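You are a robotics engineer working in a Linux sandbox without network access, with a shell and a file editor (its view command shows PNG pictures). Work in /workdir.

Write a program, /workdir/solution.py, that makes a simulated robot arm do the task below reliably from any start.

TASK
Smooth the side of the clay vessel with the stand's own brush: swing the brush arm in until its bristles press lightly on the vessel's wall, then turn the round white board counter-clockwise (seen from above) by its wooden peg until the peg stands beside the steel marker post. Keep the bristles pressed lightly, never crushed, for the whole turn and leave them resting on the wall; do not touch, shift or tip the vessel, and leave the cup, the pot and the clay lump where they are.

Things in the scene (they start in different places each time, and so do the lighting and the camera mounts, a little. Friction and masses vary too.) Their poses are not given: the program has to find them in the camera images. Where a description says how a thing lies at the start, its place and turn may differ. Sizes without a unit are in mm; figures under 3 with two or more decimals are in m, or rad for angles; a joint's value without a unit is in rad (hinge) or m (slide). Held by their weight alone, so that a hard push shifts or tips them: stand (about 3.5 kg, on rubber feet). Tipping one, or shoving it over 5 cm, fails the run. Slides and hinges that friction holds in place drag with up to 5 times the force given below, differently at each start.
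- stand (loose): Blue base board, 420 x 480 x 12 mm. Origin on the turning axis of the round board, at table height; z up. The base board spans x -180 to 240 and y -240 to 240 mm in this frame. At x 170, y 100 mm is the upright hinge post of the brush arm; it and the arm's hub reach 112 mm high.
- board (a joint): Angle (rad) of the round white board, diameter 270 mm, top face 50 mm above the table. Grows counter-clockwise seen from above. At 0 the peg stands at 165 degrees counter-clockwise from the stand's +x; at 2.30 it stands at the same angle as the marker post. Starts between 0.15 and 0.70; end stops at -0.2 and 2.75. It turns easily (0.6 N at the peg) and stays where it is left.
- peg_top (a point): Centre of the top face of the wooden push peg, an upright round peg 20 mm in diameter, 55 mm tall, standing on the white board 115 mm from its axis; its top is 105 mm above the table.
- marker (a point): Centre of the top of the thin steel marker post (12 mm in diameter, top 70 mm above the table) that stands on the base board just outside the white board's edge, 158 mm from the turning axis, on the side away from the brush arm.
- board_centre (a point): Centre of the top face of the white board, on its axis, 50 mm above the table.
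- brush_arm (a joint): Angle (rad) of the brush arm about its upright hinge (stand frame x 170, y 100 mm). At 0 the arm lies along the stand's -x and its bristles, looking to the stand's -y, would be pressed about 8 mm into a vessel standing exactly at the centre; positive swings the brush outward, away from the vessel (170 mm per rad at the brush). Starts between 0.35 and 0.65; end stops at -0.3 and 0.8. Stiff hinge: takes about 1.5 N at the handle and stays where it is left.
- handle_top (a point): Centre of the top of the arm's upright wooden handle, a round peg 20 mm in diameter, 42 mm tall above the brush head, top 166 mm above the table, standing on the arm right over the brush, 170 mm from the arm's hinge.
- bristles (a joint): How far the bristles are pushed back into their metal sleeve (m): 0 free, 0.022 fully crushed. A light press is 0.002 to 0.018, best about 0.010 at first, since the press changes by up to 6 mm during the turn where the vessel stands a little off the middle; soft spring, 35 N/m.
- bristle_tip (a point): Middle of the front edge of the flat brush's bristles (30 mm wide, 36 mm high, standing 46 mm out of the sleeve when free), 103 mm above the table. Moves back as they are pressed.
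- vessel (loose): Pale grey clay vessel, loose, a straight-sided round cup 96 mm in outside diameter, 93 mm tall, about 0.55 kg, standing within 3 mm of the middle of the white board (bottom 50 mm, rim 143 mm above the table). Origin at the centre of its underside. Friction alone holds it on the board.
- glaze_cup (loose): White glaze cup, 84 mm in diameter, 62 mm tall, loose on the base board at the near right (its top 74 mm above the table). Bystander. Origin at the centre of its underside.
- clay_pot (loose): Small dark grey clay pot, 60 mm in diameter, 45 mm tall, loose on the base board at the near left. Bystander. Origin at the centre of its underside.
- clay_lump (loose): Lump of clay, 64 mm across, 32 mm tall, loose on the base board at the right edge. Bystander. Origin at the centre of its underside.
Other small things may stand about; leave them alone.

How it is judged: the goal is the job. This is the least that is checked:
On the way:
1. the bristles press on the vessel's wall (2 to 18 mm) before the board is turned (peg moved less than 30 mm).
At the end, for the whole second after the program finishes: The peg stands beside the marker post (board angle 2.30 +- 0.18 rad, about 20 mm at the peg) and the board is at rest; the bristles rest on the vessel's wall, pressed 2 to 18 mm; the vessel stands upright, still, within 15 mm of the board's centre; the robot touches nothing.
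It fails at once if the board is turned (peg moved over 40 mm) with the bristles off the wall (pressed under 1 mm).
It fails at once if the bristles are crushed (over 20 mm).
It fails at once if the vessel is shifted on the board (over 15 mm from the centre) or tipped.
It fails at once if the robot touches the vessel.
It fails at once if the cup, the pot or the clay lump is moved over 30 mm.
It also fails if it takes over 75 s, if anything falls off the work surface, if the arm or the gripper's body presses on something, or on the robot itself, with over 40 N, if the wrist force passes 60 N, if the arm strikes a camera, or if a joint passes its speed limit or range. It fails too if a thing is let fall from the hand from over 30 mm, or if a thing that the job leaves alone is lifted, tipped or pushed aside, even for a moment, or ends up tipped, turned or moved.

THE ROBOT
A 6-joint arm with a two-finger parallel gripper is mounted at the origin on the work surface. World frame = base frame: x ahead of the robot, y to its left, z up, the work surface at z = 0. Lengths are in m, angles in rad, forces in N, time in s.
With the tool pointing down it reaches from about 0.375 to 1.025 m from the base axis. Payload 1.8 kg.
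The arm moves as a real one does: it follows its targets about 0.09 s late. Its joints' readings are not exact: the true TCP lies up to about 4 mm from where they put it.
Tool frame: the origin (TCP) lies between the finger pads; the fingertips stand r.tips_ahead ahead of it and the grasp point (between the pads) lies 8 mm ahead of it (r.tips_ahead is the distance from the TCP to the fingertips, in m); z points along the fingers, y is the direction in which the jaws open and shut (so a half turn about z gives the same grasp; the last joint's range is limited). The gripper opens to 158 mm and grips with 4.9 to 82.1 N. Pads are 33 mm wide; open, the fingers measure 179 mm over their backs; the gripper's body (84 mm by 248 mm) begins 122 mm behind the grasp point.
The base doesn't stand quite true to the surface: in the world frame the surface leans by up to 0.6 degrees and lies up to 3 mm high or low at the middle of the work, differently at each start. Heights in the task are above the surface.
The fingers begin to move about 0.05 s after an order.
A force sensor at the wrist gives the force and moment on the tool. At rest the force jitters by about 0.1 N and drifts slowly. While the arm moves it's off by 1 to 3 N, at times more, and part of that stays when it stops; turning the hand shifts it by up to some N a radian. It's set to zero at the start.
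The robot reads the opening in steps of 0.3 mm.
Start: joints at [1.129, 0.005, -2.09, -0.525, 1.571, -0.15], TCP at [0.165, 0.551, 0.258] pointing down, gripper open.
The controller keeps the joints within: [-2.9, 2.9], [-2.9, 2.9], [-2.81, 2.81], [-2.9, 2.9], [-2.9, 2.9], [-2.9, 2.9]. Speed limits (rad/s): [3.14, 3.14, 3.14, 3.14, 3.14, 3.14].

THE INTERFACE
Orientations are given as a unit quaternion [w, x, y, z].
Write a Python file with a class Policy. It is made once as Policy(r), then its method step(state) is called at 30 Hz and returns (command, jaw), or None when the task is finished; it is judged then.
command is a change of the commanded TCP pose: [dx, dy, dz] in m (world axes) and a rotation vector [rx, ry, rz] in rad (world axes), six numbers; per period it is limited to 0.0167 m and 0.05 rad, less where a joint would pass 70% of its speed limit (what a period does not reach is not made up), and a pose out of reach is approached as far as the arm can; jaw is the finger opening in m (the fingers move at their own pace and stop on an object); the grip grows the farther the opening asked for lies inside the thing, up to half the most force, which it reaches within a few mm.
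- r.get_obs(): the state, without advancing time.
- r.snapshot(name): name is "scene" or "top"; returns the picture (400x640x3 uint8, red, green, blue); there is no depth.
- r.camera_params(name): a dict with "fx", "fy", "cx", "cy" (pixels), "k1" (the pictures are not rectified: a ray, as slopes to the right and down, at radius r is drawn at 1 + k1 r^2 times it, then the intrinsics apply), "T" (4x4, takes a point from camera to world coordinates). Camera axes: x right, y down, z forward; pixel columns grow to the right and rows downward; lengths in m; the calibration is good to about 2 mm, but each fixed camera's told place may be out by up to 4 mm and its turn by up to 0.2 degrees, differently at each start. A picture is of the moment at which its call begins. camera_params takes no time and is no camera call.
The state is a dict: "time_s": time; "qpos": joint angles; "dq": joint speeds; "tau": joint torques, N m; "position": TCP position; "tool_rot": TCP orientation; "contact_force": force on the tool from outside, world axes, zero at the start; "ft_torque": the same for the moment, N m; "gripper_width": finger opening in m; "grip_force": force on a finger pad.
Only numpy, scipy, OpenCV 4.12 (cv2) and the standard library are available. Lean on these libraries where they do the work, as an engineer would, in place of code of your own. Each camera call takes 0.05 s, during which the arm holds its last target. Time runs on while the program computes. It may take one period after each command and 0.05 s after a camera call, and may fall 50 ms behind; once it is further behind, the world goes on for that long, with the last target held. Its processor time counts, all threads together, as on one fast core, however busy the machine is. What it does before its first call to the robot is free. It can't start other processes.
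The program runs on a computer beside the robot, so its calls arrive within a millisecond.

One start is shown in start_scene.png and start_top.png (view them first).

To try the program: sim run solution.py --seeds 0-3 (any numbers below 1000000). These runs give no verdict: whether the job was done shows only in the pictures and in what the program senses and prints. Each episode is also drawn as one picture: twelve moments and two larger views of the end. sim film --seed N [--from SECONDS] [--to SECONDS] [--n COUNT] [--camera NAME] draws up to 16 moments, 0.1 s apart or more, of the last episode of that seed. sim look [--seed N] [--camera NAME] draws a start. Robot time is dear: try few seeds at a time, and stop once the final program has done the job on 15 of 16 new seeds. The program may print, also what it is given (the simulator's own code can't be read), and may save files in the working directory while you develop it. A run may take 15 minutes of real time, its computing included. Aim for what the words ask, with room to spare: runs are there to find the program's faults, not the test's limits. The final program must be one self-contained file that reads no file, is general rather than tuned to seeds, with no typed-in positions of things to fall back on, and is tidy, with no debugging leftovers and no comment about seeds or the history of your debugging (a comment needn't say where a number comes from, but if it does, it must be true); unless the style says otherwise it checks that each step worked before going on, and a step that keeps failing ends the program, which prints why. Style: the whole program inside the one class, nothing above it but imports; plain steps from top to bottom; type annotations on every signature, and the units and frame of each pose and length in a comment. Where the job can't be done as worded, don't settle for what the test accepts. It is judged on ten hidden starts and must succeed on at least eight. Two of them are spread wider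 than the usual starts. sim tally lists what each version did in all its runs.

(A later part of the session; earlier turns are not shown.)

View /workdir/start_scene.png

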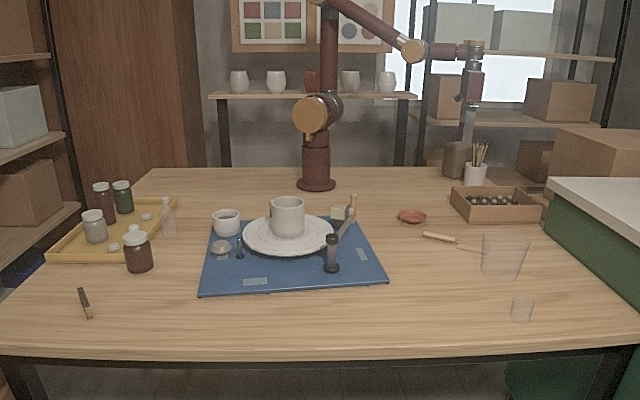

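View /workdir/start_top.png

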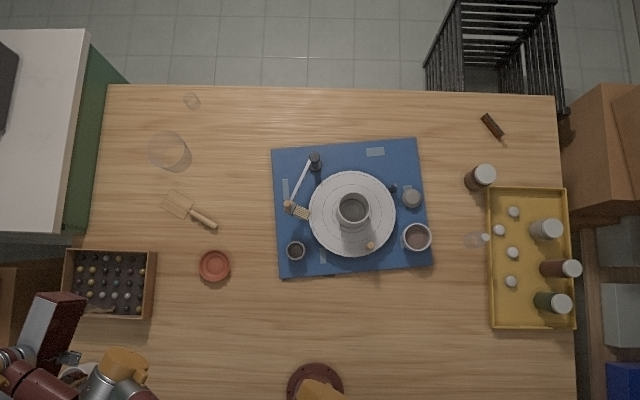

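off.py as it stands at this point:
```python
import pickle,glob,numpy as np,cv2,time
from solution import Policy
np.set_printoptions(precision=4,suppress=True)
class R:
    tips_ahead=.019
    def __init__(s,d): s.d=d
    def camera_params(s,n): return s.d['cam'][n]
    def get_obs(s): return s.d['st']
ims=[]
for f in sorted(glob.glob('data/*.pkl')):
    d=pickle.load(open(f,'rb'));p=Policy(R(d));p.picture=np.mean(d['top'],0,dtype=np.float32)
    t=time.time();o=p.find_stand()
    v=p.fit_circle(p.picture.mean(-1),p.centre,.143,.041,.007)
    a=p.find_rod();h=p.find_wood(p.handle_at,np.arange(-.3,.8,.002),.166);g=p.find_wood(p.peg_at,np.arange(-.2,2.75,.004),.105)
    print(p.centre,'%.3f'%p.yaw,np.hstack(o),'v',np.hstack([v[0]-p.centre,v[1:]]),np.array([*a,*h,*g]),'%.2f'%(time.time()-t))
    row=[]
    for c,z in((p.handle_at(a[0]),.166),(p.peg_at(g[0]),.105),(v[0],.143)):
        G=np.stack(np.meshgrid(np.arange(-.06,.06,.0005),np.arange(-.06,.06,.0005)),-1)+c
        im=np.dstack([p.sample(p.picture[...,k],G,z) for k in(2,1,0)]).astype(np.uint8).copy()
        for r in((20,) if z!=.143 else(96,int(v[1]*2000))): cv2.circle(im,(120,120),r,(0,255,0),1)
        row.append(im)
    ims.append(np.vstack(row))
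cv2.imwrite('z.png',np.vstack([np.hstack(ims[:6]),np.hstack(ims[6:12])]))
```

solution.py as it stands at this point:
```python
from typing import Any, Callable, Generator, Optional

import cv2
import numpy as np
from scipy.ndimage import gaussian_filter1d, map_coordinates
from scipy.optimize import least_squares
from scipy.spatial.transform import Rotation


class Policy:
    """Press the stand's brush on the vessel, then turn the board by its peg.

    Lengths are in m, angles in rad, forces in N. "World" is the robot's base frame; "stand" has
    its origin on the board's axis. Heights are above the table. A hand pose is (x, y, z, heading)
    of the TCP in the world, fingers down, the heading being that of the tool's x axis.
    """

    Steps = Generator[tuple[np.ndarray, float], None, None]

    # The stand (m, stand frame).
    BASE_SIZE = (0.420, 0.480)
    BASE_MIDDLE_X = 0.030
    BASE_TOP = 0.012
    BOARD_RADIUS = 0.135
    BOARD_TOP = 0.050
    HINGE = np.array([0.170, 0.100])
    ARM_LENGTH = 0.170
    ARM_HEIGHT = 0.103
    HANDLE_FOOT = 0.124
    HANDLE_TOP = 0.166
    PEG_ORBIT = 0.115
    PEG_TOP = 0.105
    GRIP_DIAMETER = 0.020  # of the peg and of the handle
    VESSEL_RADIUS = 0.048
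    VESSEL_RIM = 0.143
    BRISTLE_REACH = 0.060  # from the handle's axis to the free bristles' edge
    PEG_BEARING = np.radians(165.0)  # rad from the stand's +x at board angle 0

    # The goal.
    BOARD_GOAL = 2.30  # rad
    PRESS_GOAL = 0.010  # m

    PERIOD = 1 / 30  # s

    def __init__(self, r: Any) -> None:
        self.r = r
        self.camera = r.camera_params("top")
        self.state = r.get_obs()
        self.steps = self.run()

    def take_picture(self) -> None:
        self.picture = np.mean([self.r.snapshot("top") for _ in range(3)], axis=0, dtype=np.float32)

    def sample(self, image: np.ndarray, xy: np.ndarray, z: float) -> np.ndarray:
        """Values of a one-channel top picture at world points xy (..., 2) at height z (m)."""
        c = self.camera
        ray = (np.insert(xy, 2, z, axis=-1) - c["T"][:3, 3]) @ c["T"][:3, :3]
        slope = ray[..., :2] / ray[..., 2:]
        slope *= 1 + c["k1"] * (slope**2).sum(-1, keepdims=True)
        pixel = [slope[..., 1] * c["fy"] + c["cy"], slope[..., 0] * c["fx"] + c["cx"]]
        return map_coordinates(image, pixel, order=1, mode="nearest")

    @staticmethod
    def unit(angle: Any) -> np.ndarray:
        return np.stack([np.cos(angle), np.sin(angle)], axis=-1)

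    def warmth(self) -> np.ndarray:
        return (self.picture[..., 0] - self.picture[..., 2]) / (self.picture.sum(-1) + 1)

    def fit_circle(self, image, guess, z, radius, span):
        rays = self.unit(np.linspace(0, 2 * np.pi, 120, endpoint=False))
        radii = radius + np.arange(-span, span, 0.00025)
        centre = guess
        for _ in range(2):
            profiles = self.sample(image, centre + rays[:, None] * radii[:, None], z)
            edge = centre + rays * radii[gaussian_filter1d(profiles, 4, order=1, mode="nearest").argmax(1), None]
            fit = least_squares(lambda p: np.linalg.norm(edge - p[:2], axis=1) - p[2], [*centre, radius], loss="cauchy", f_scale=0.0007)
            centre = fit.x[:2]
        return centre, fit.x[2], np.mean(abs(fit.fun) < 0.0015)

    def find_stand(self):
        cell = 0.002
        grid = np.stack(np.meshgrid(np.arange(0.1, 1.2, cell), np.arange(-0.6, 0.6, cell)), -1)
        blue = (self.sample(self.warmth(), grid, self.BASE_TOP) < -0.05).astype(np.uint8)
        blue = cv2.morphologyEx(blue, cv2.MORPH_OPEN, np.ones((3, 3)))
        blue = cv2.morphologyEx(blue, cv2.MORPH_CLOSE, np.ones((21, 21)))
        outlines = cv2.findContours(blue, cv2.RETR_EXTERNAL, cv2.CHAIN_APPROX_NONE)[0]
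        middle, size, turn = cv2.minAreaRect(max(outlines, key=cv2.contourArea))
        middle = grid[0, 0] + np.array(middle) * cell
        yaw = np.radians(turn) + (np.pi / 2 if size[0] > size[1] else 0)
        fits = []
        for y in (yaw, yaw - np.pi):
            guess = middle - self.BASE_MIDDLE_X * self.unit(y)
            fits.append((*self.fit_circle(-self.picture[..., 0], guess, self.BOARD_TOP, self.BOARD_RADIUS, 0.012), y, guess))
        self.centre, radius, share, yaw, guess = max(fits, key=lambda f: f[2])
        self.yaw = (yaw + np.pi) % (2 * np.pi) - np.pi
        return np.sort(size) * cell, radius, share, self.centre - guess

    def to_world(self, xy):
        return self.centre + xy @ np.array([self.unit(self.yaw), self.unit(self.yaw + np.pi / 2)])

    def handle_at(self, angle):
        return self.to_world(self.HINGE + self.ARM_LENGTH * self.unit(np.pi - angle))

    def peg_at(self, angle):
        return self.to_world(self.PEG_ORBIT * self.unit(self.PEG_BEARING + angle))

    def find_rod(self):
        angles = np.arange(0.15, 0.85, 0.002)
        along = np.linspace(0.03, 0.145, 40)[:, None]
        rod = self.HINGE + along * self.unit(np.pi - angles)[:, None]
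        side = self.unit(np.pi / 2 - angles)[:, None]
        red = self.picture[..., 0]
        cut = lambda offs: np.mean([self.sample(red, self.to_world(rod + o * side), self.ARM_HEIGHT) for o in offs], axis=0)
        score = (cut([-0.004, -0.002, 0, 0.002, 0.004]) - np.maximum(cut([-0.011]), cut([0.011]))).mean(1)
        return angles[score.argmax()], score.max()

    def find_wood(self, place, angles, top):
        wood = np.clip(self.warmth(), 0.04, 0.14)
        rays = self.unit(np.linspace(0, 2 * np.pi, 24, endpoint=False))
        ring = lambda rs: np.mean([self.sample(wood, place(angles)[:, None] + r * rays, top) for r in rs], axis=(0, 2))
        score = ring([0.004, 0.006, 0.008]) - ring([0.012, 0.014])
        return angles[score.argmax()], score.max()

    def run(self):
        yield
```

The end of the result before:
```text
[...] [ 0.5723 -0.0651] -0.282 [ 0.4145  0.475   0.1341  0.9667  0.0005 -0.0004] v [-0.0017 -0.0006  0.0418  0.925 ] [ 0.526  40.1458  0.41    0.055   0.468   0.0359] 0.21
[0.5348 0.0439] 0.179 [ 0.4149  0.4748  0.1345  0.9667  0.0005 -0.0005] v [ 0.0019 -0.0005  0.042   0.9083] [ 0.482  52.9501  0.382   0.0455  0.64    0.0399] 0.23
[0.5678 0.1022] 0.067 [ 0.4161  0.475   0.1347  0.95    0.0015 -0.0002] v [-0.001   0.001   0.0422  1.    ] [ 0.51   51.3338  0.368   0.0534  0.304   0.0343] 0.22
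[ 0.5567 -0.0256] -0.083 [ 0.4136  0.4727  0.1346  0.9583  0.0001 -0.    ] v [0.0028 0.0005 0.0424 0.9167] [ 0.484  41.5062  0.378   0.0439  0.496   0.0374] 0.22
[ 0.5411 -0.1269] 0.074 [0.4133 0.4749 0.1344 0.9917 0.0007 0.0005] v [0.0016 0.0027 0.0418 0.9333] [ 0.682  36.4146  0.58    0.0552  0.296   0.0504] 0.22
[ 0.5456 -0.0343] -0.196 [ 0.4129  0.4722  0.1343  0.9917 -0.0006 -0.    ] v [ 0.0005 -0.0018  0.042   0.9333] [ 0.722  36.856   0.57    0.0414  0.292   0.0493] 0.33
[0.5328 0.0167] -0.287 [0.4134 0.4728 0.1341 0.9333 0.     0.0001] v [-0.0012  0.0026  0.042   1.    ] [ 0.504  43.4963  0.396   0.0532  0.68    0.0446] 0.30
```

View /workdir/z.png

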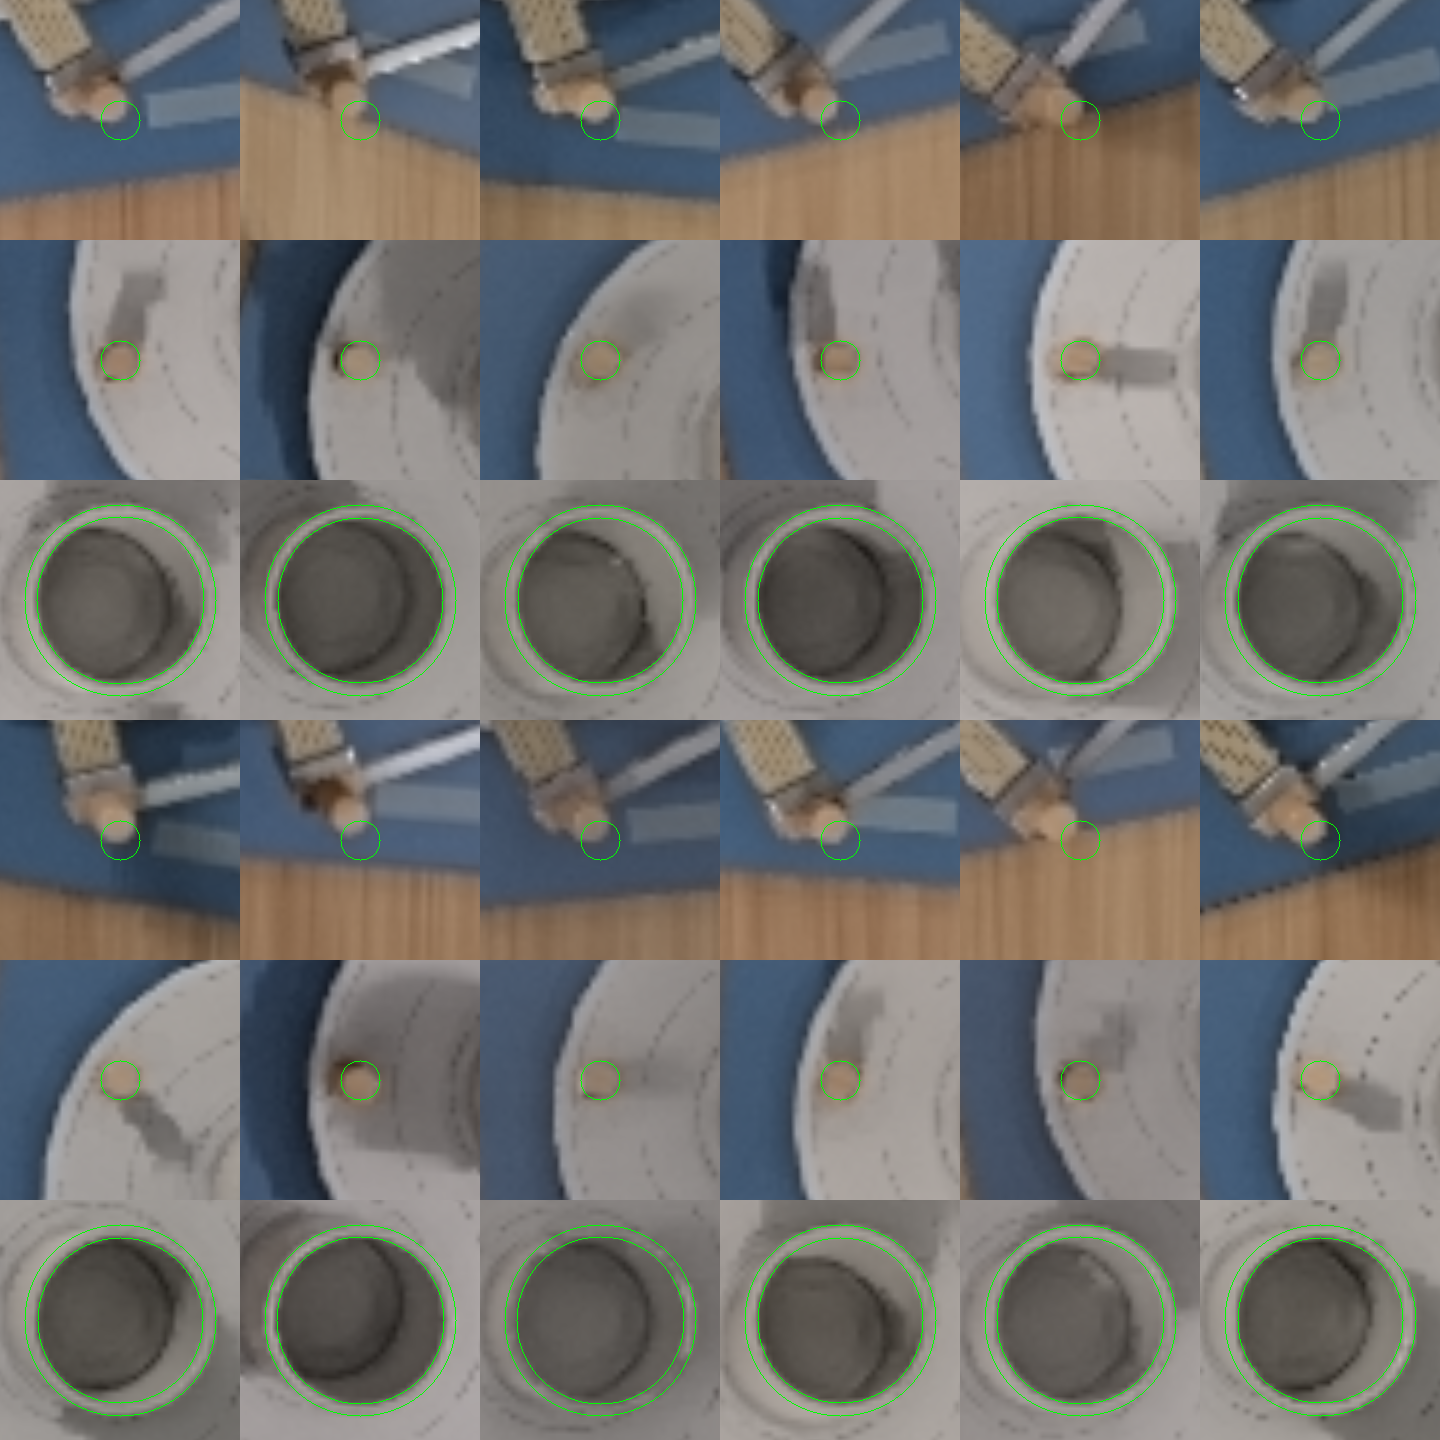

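```bash
cd /workdir; cat > off2.py <<'E'
exec(open('off.py').read().split('ims=[]')[0])
ims=[]
for f in sorted(glob.glob('data/*.pkl'))[:12]:
    d=pickle.load(open(f,'rb'));p=Policy(R(d));p.picture=np.mean(d['top'],0,dtype=np.float32)
    p.find_stand();a=p.find_rod()[0]-.1
    red=p.picture[...,0]
    for it in range(2):
        al=np.linspace(.03,.14,40);of=np.arange(-.005,.03,.0002)
        G=p.HINGE+al[:,None,None]*p.unit(np.pi-a)+of[None,:,None]*p.unit(np.pi/2-a)
        pr=p.sample(red,p.to_world(G),.103)
        from scipy.ndimage import gaussian_filter1d as gf
        o=of[(-gf(pr,15,order=2,mode='nearest')).argmax(1)]
        k,b=np.polyfit(al,o,1);a+=k
    print('%.3f off %.4f'%(a,b),(p.centre-p.camera['T'][:2,3]),p.yaw)
    row=[]
    for z in(.103,.166):
        u,v=np.meshgrid(np.arange(-.03,.21,.0005),np.arange(-.07,.04,.0005))
        G=p.to_world(p.HINGE+u[...,None]*p.unit(np.pi-a)+v[...,None]*p.unit(np.pi/2-a))
        im=np.dstack([p.sample(p.picture[...,k],G,z) for k in(2,1,0)]).astype(np.uint8).copy()
        if z>.15: cv2.circle(im,(400,140),20,(0,255,0),1); im=im[:,300:]
        else: cv2.circle(im,(60,140),2,(0,255,0),1);cv2.line(im,(370,20),(430,20),(0,255,0),1)
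        row.append(im)
    ims.append(np.hstack(row))
cv2.imwrite('z.png',np.vstack([np.hstack(ims[i:i+3]) for i in range(0,12,3)]))
E
python3 off2.py
```

View /workdir/z.png

```text
0.407 off 0.0070 [ 0.1909 -0.0268] -0.1418970844630021
0.639 off 0.0108 [0.2051 0.0342] 0.3217505394672231
0.437 off 0.0075 [ 0.2168 -0.0646] 0.09065989575020916
0.499 off 0.0106 [0.217  0.0036] -0.2449785960380999
0.643 off 0.0080 [ 0.2502 -0.0713] -0.26324907953853405
0.436 off 0.0080 [ 0.2335 -0.0521] -0.28157122836411563
0.406 off 0.0075 [0.1698 0.0475] 0.17921574443644417
0.392 off 0.0105 [0.2467 0.1355] 0.06725593206086256
0.383 off 0.0104 [0.1811 0.0054] -0.08314135922923827
0.605 off 0.0063 [ 0.1948 -0.1156] 0.07393903910906463
0.570 off 0.0123 [ 0.1716 -0.0069] -0.19616258694083832
0.396 off 0.0095 [0.2011 0.0347] -0.28674535088797626
```

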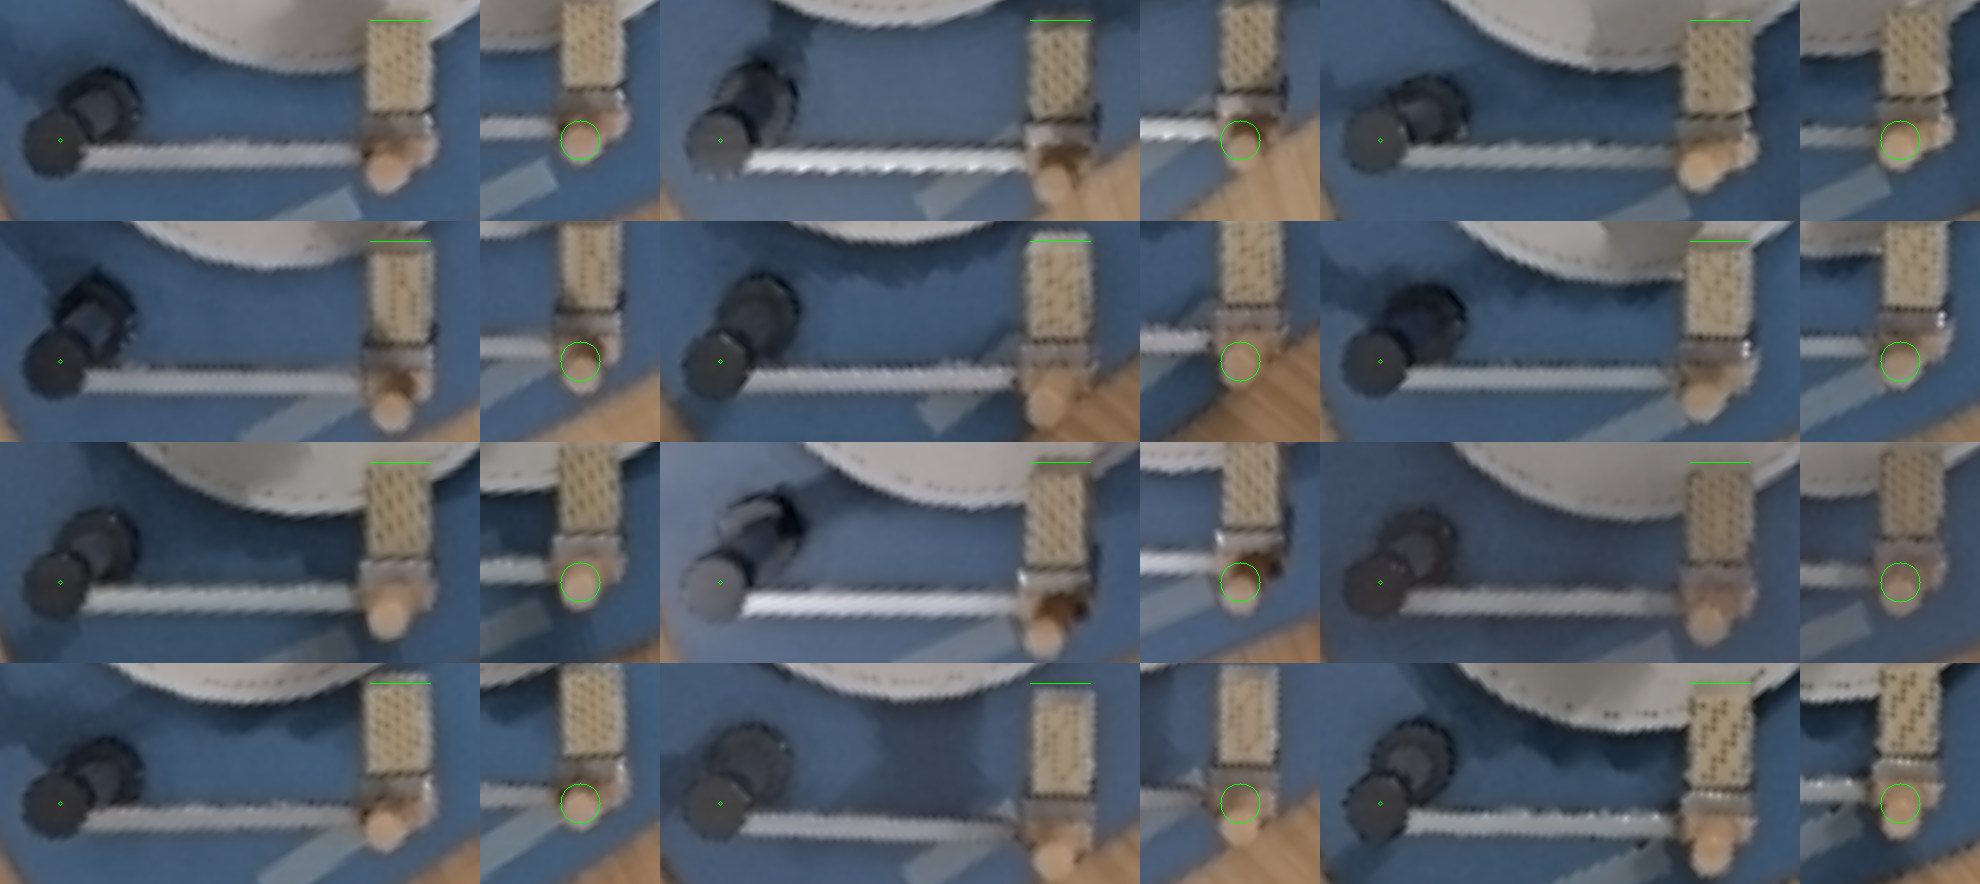

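```bash
cd /workdir; mkdir -p d2; python3 - <<'E'
s=open('solution.py').read()
s=s.replace("""        rod = self.HINGE + along * self.unit(np.pi - angles)[:, None]
        side = self.unit(np.pi / 2 - angles)[:, None]
""","""        side = self.unit(np.pi / 2 - angles)[:, None]
        rod = self.HINGE + along * self.unit(np.pi - angles)[:, None] + 0.007 * side
""").replace("np.arange(0.15, 0.85, 0.002)","np.arange(-0.1, 0.85, 0.002)")
s=s[:s.index("    def run(self):")]+'''
    def step(self, state):
        self.state = state
        return next(self.steps, None)

    def follow(self, path, seconds):
        n = max(int(seconds / self.PERIOD), 1)
        for s in np.arange(1, n + 1) / n:
            pose = path(s * s * (3 - 2 * s))
            turn = Rotation.from_euler("xz", [np.pi, pose[3]])
            command = np.r_[pose[:3] - self.pose[:3], (turn * self.turn.inv()).as_rotvec()]
            self.pose, self.turn = pose, turn
            self.log.append(np.r_[self.state["time_s"], self.pose, self.state["position"], self.state["contact_force"], self.state["gripper_width"], self.state["grip_force"], self.state["qpos"]])
            yield command, self.jaw

    def move(self, goal, speed=0.3):
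        start = self.pose
        seconds = 0.3 + max(np.linalg.norm(goal[:3] - start[:3]) / speed, abs(goal[3] - start[3]) / 0.9)
        yield from self.follow(lambda s: start + s * (goal - start), seconds)

    def wait(self, seconds):
        yield from self.follow(lambda s: self.pose, seconds)

    def say(self, w):
        st = self.state
        print("%.1f" % st["time_s"], w, "err", np.round((st["position"] - self.pose[:3]) * 1e3, 1), "F", st["contact_force"].round(1), "w %.1f" % (st["gripper_width"] * 1e3), "g %.1f" % st["grip_force"], "q6 %.2f" % st["qpos"][5])

    def push(self, pose_at, a, b, opening, seconds):
        up = lambda p: np.r_[p[:2], 0.25, p[3]]
        self.jaw = opening
        yield from self.move(up(pose_at(a)))
        yield from self.wait(0.3); self.say("hover")
        yield from self.move(pose_at(a), 0.08)
        yield from self.wait(0.3); self.say("down")
        j = self.jaw
        for w in np.linspace(j, 0.0195, 20):
            self.jaw = w
            yield from self.wait(0.04)
        yield from self.wait(0.3); self.say("closed")
        self.jaw = 0.0215
        yield from self.wait(0.3); self.say("loose")
        yield from self.follow(lambda s: pose_at(a + s * (b - a)), seconds)
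        yield from self.wait(0.4); self.say("pushed")
        self.jaw = 0.04
        yield from self.wait(0.4); self.say("open")
        yield from self.move(up(self.pose), 0.12)
        yield from self.move(np.r_[0.5 * self.unit(1.0), 0.26, self.pose[3]])
        yield from self.wait(0.2)
        self.take_picture()
        self.pics.append(self.picture); self.scenes.append(self.r.snapshot("scene"))

    def run(self):
        import pickle, os
        self.log = []
        self.turn = Rotation.from_quat(self.state["tool_rot"], scalar_first=True)
        x = self.turn.apply([1, 0, 0])
        self.pose = np.r_[self.state["position"], np.arctan2(x[1], x[0])]
        self.take_picture(); self.pics = [self.picture]; self.scenes = [self.r.snapshot("scene")]
        print(self.find_stand(), self.centre, self.yaw)
        a = self.find_rod()[0]
        hp = lambda a: np.r_[self.handle_at(a), 0.143 + 0.019, self.yaw - a]
        yield from self.push(hp, a, 0.05, 0.055, 2.5)
        a1 = self.find_wood(self.handle_at, np.arange(-.1, .3, .002), .166)
        print(a, a1, self.find_rod())
        yield from self.push(hp, 0.05, 0.05 - 0.012 - a1[0] - .01, 0.04, 1.0)
        print(self.find_wood(self.handle_at, np.arange(-.1, .3, .002), .166), self.find_rod())
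        g = self.find_wood(self.peg_at, np.arange(-.2, 2.75, .004), .105)[0]
        pp = lambda a: np.r_[self.peg_at(a), 0.078 + 0.019, self.yaw + self.PEG_BEARING + a - np.pi]
        yield from self.push(pp, g, 2.3, 0.055, 7.0)
        print(g, self.find_wood(self.peg_at, np.arange(-.2, 2.75, .004), .105))
        pickle.dump(dict(pics=self.pics, scenes=self.scenes, cam={n: self.r.camera_params(n) for n in ("top", "scene")}, st=self.state, log=np.array(self.log)), open("d2/%02d.pkl" % len(os.listdir("d2")), "wb"))
'''
open('proto.py','w').write(s)
E
sim run proto.py --seeds 0; ls pics
```

```text
seed 0: ran (42.07 s)
  peaks (forces smoothed over 0.04 s; joint_speed as a share of its limit): {'wrist_N': 7.06, 'joint_speed': 0.32}
  printed:
    (array([0.41606161, 0.47602426]), np.float64(0.13467379267706095), np.float64(0.9583333333333334), array([ 4.24280994e-06, -4.80543781e-04])) [ 0.53586588 -0.05831786] -0.1418970844630021
    2.8 hover err [0.4 2.1 1.4] F [ 0.8 -1.1 -0.1] w 55.0 g 0.0 q6 0.59
    4.5 down err [1.  1.9 1.5] F [ 0.7 -1.3 -0.5] w 55.0 g 0.0 q6 0.59
    5.5 closed err [ 0.4 -0.3  1. ] F [-4.2 -3.9  3.9] w 19.6 g 9.6 q6 0.59
    5.8 loose err [0.7 0.4 1.1] F [ 0.3 -2.4  0.3] w 21.6 g 0.5 q6 0.59
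    8.7 pushed err [-0.9  2.9  0.5] F [-2.6  4.5 -1.2] w 21.6 g 2.4 q6 0.13
    9.1 open err [1.3 0.1 2.3] F [ 0.5 -0.7  0.1] w 40.0 g 0.0 q6 0.13
    0.4100000000000005 (np.float64(0.06000000000000014), np.float32(0.05366198)) (np.float64(0.10000000000000017), np.float32(41.656147))
    14.5 hover err [0.4 2.4 1.2] F [ 0.7 -0.9  0. ] w 40.0 g 0.0 q6 0.13
    16.2 down err [1.1 1.8 1.5] F [ 0.6 -0.9 -0.4] w 40.0 g 0.0 q6 0.13
    17.2 closed err [1.4 3.3 1.7] F [ 4.9  2.1 -2.3] w 19.6 g 9.1 q6 0.13
    17.5 loose err [1.3 2.5 1.7] F [ 3.3  1.7 -1. ] w 21.6 g 1.7 q6 0.13
    18.9 pushed err [0.4 1.7 0.4] F [ 4.6  3.2 -0.3] w 21.6 g 2.3 q6 0.02
    19.3 open err [-0.7  0.   0. ] F [ 0.3 -0.4 -0.4] w 40.0 g 0.0 q6 0.02
    (np.float64(-0.019999999999999934), np.float32(0.042182557)) (np.float64(0.024000000000000105), np.float32(36.3716))
    24.7 hover err [0.4 2.3 1.4] F [ 0.3 -0.8  0. ] w 55.0 g 0.0 q6 -0.05
    27.2 down err [1.3 1.8 1.6] F [ 0.8 -0.8 -0.2] w 55.0 g 0.0 q6 -0.05
    28.2 closed err [0.5 1.  1.3] F [-1.5 -2.5  2. ] w 19.6 g 9.6 q6 -0.05
    28.5 loose err [0.7 1.7 1.3] F [ 0.3 -1.5  0.2] w 21.6 g 0.2 q6 -0.05
    35.9 pushed err [1.1 2.2 1.5] F [-2.7 -2.5  2.5] w 21.6 g 1.3 q6 -2.32
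    36.3 open err [1.1 3.  1.1] F [-0.7 -0.6 -0.1] w 40.0 g 0.0 q6 -2.32
    0.17600000000000032 (np.float64(2.328000000000002), np.float32(0.035031393))
seed 0 drawn, picture: /workdir/pics/film_13_0.png
1 run
film_13_0.png
```

View /workdir/pics/film_13_0.png

```bash
cd /workdir; cat > v2.py <<'E'
import pickle,cv2,numpy as np,sys
d=pickle.load(open(sys.argv[1],'rb'))
a=[cv2.resize(p.astype(np.uint8)[150:270,265:405,::-1],None,fx=4.5,fy=4.5,interpolation=cv2.INTER_CUBIC) for p in d['pics'][1:4]]
b=[cv2.resize(p[170:290,240:380,::-1],None,fx=4.5,fy=4.5,interpolation=cv2.INTER_CUBIC) for p in d['scenes'][1:4]]
cv2.imwrite('z.png',np.vstack([np.hstack(a),np.hstack(b)]))
np.set_printoptions(precision=1,suppress=True,linewidth=200)
L=d['log']
for l in L[::8]:
    if 4<l[0]<10 or 16<l[0]<20 or 27<l[0]<37: print('%.1f'%l[0],(l[5:8]-l[1:4])*1e3,l[8:11],'%.1f %.1f'%(l[11]*1e3,l[12]))
E
python3 v2.py d2/00.pkl; sim film --seed 0 --from 17 --to 36 --n 6
```

View /workdir/z.png

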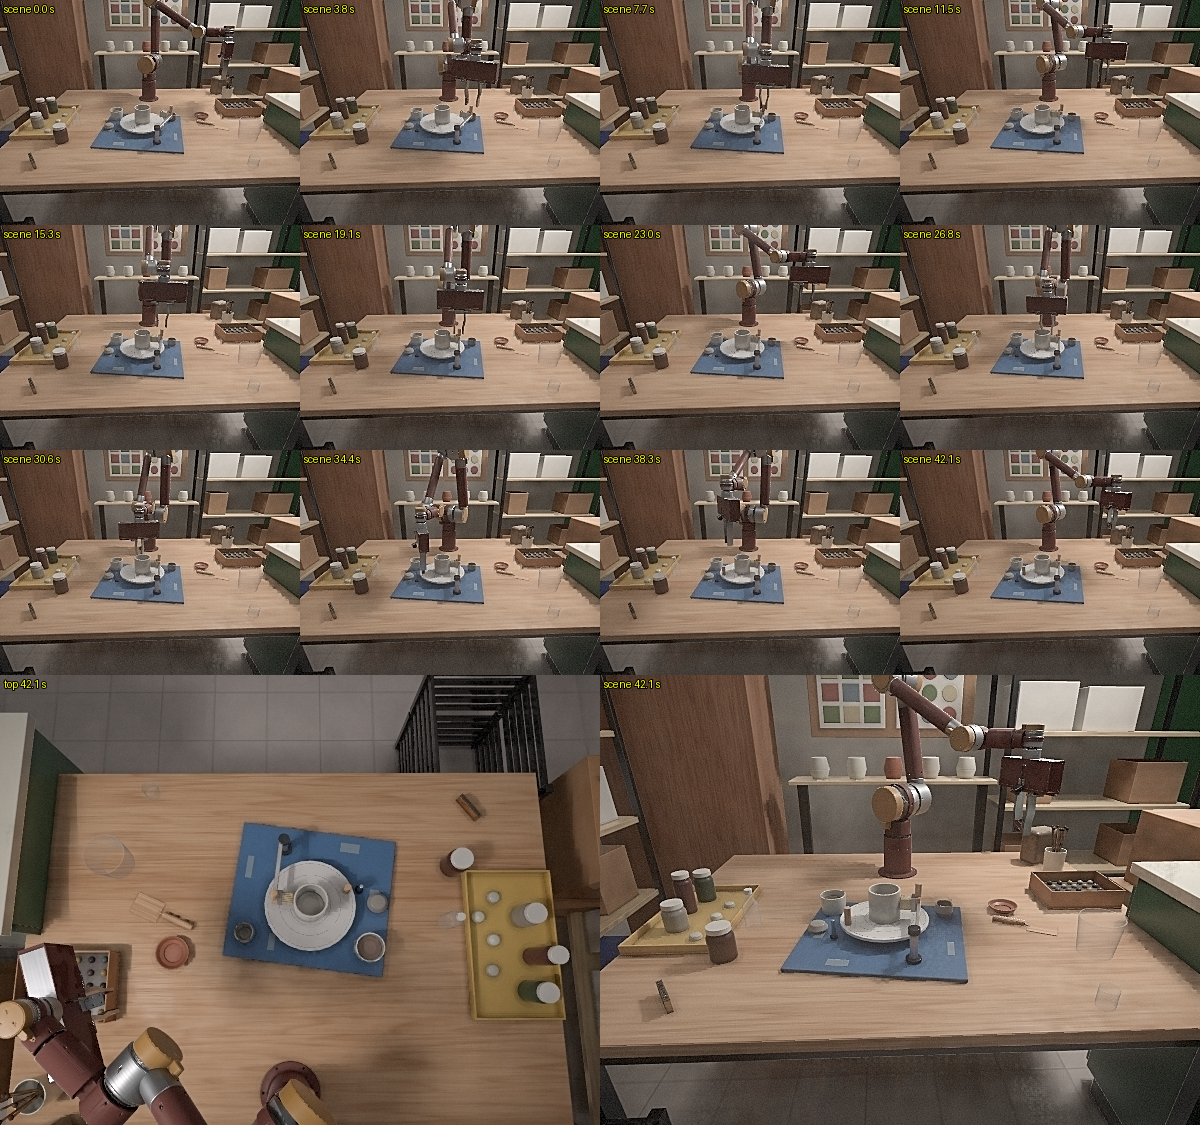

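```text
4.2 [0.8 1.9 3. ] [ 1.  -1.6 -0.1] 55.0 0.0
4.5 [1.2 1.9 1.7] [ 0.8 -1.2 -0.4] 55.0 0.0
4.7 [1.1 1.9 1.5] [ 0.7 -1.5 -0.2] 50.1 0.0
5.0 [1.2 1.9 1.7] [ 0.7 -1.4 -0. ] 35.1 0.0
5.3 [ 0.4 -0.3  1. ] [-3.4 -4.1  3.5] 20.7 2.1
5.5 [ 0.4 -0.3  1. ] [-4.1 -3.9  3.9] 19.6 9.6
5.8 [0.7 0.4 1.1] [ 0.3 -2.4  0.3] 21.6 0.5
6.1 [1.7 2.5 0.9] [ 0.7 -1.2  0.5] 21.6 0.0
6.3 [ 2.1  5.5 -0.4] [ 4.6  0.8 -3. ] 21.6 2.0
6.6 [1.6 6.7 0.3] [ 3.2  1.8 -4.4] 21.6 2.1
6.9 [1.2 7.2 0.4] [ 1.   3.9 -3.6] 21.6 2.3
7.1 [0.7 7.7 0.3] [-1.6  5.1 -2.4] 21.6 2.4
7.4 [0.3 7.5 0.4] [-2.1  5.2 -1.6] 21.6 2.4
7.7 [-0.   6.7  0.4] [-2.7  4.9 -2.4] 21.6 2.4
7.9 [-0.4  5.4  0.5] [-2.6  5.4 -1. ] 21.6 2.4
8.2 [-0.7  3.8  0.5] [-2.8  4.7 -1.2] 21.6 2.4
8.5 [-0.9  2.9  0.5] [-2.8  4.4 -1.1] 21.6 2.4
8.7 [-0.9  2.9  0.5] [-2.6  4.4 -1.2] 21.6 2.4
9.0 [ 1.  -1.3  2. ] [ 0.7 -2.5 -0. ] 39.7 0.0
9.3 [ 1.3  0.3 -5.5] [ 1.5 -1.2 -0.1] 40.0 0.0
9.5 [  0.8   0.7 -13. ] [ 1.4 -0.7 -0.4] 40.0 0.0
9.8 [  1.    0.6 -11.9] [ 0.7 -0.9  0.4] 40.0 0.0
16.1 [1.2 1.7 1.6] [ 0.8 -0.9 -0.1] 40.0 0.0
16.4 [1.1 1.8 1.6] [ 0.3 -1.1  0.1] 37.2 0.0
16.7 [1.2 1.8 1.7] [ 0.7 -0.8  0.2] 28.5 0.0
16.9 [1.4 3.2 1.7] [ 3.8  1.4 -2.3] 20.2 1.5
17.2 [1.4 3.3 1.7] [ 5.1  2.  -2.5] 19.6 9.1
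17.5 [1.3 2.6 1.7] [ 3.3  1.7 -1. ] 21.6 1.7
17.7 [1.8 5.1 1.7] [3.8 2.9 0.1] 21.6 2.0
18.0 [1.5 5.3 0.5] [1.4 3.7 4.4] 21.6 2.2
18.3 [0.7 3.5 0.4] [ 4.1  2.9 -0.4] 21.6 2.2
18.5 [0.4 1.7 0.4] [ 4.4  3.1 -0.1] 21.6 2.3
18.8 [0.4 1.7 0.4] [ 4.5  3.2 -0.5] 21.6 2.3
19.1 [-1.1 -1.3 -0.7] [ 0.  -0.4 -0.8] 38.6 0.0
19.3 [-0.4 -0.1 -1.9] [ 0.8 -1.5 -0.4] 40.0 0.0
19.6 [ -1.1   0.6 -12.9] [ 1.2 -0.7 -1.5] 40.0 0.0
19.9 [  0.4   0.6 -13.5] [-0.2 -2.1 -1.2] 40.0 0.0
27.3 [1.3 1.7 1.7] [ 1. -1.  0.] 55.0 0.0
27.5 [0.8 1.9 1.3] [ 0.8 -1.  -0. ] 44.6 0.0
27.8 [0.8 1.9 1.3] [ 0.9 -0.9  0. ] 29.7 0.0
28.1 [0.5 1.1 1.3] [-0.8 -2.7  1.1] 19.9 8.0
28.3 [0.7 1.6 1.3] [ 0.1 -1.4  0.5] 21.3 0.3
28.6 [0.8 2.  1.3] [ 0.6 -1.3  0.1] 21.6 0.2
28.9 [1.3 3.5 1.3] [ 0.5 -0.8 -0. ] 21.6 0.0
29.1 [1.7 5.4 1.2] [1.6 1.7 2.8] 21.6 1.3
29.4 [1.3 5.5 0.8] [0.4 1.5 2.6] 21.6 1.3
29.7 [0.6 5.5 0.9] [ 1.5  1.6 -1.7] 21.6 1.2
29.9 [-0.1  6.1  0.9] [ 2.4  2.1 -2.1] 21.6 1.2
30.2 [-1.6  7.   1.1] [ 2.5  1.3 -0.5] 21.6 1.2
30.5 [-3.2  7.6  1.2] [ 1.6  1.8 -1.9] 21.6 1.2
30.7 [-4.2  7.5  1.1] [-1.5  2.6 -0.3] 21.6 1.3
31.0 [-5.3  7.1  1. ] [-2.1  2.1 -0.2] 21.6 1.4
31.3 [-6.3  6.7  0.9] [-2.   2.4 -1.6] 21.6 1.4
31.5 [-7.3  6.2  0.8] [-2.1  1.5  0.6] 21.6 1.5
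31.8 [-8.2  5.5  0.7] [-2.2  1.1 -0.7] 21.6 1.4
32.1 [-9.   4.8  0.6] [-3.   1.2 -0.8] 21.6 1.4
32.3 [-9.6  3.9  0.5] [-3.1 -0.3 -2.1] 21.6 1.4
32.6 [-10.1   3.    0.4] [-3.2 -0.9 -0.7] 21.6 1.4
32.9 [-10.3   1.9   0.3] [-2.5 -0.2 -1.9] 21.6 1.3
33.1 [-10.1   0.7   0.2] [-1.1  3.  -1.6] 21.6 1.2
33.4 [-10.1  -1.2   0.3] [-2.4  3.1  0.1] 21.6 1.1
33.7 [-9.9 -2.   0.2] [-2.   2.6  0.9] 21.6 1.1
33.9 [-9.5 -2.7  0.2] [-2.3  2.   0.8] 21.6 1.1
34.2 [-5.9 -2.5  0.7] [-3.  -2.3 -3.1] 21.6 1.4
34.5 [-2.5 -0.4  1.7] [-2.5 -2.9 -1.7] 21.6 1.3
34.7 [-1.2  0.6  1.8] [-2.1 -3.3 -0.3] 21.6 1.3
35.0 [-0.3  1.1  1.8] [-2.4 -3.6 -0.2] 21.6 1.3
35.3 [0.5 1.5 1.8] [-2.5 -3.4  1.5] 21.6 1.3
35.5 [1.1 2.1 1.6] [-2.4 -2.8  2.1] 21.6 1.2
35.8 [1.1 2.2 1.5] [-2.6 -2.5  2.3] 21.6 1.3
36.1 [1.3 4.2 0.9] [-0.8  0.7  0.2] 37.2 0.0
36.3 [1.3 3.1 0.4] [-0.5 -0.1  0.3] 40.0 0.0
36.6 [ -1.3   3.7 -13. ] [-0.6  0.9 -1.5] 40.0 0.0
36.9 [  0.8   2.7 -14.6] [-1.4 -0.5  0.1] 40.0 0.0
picture: /workdir/pics/part_0_0.png
```

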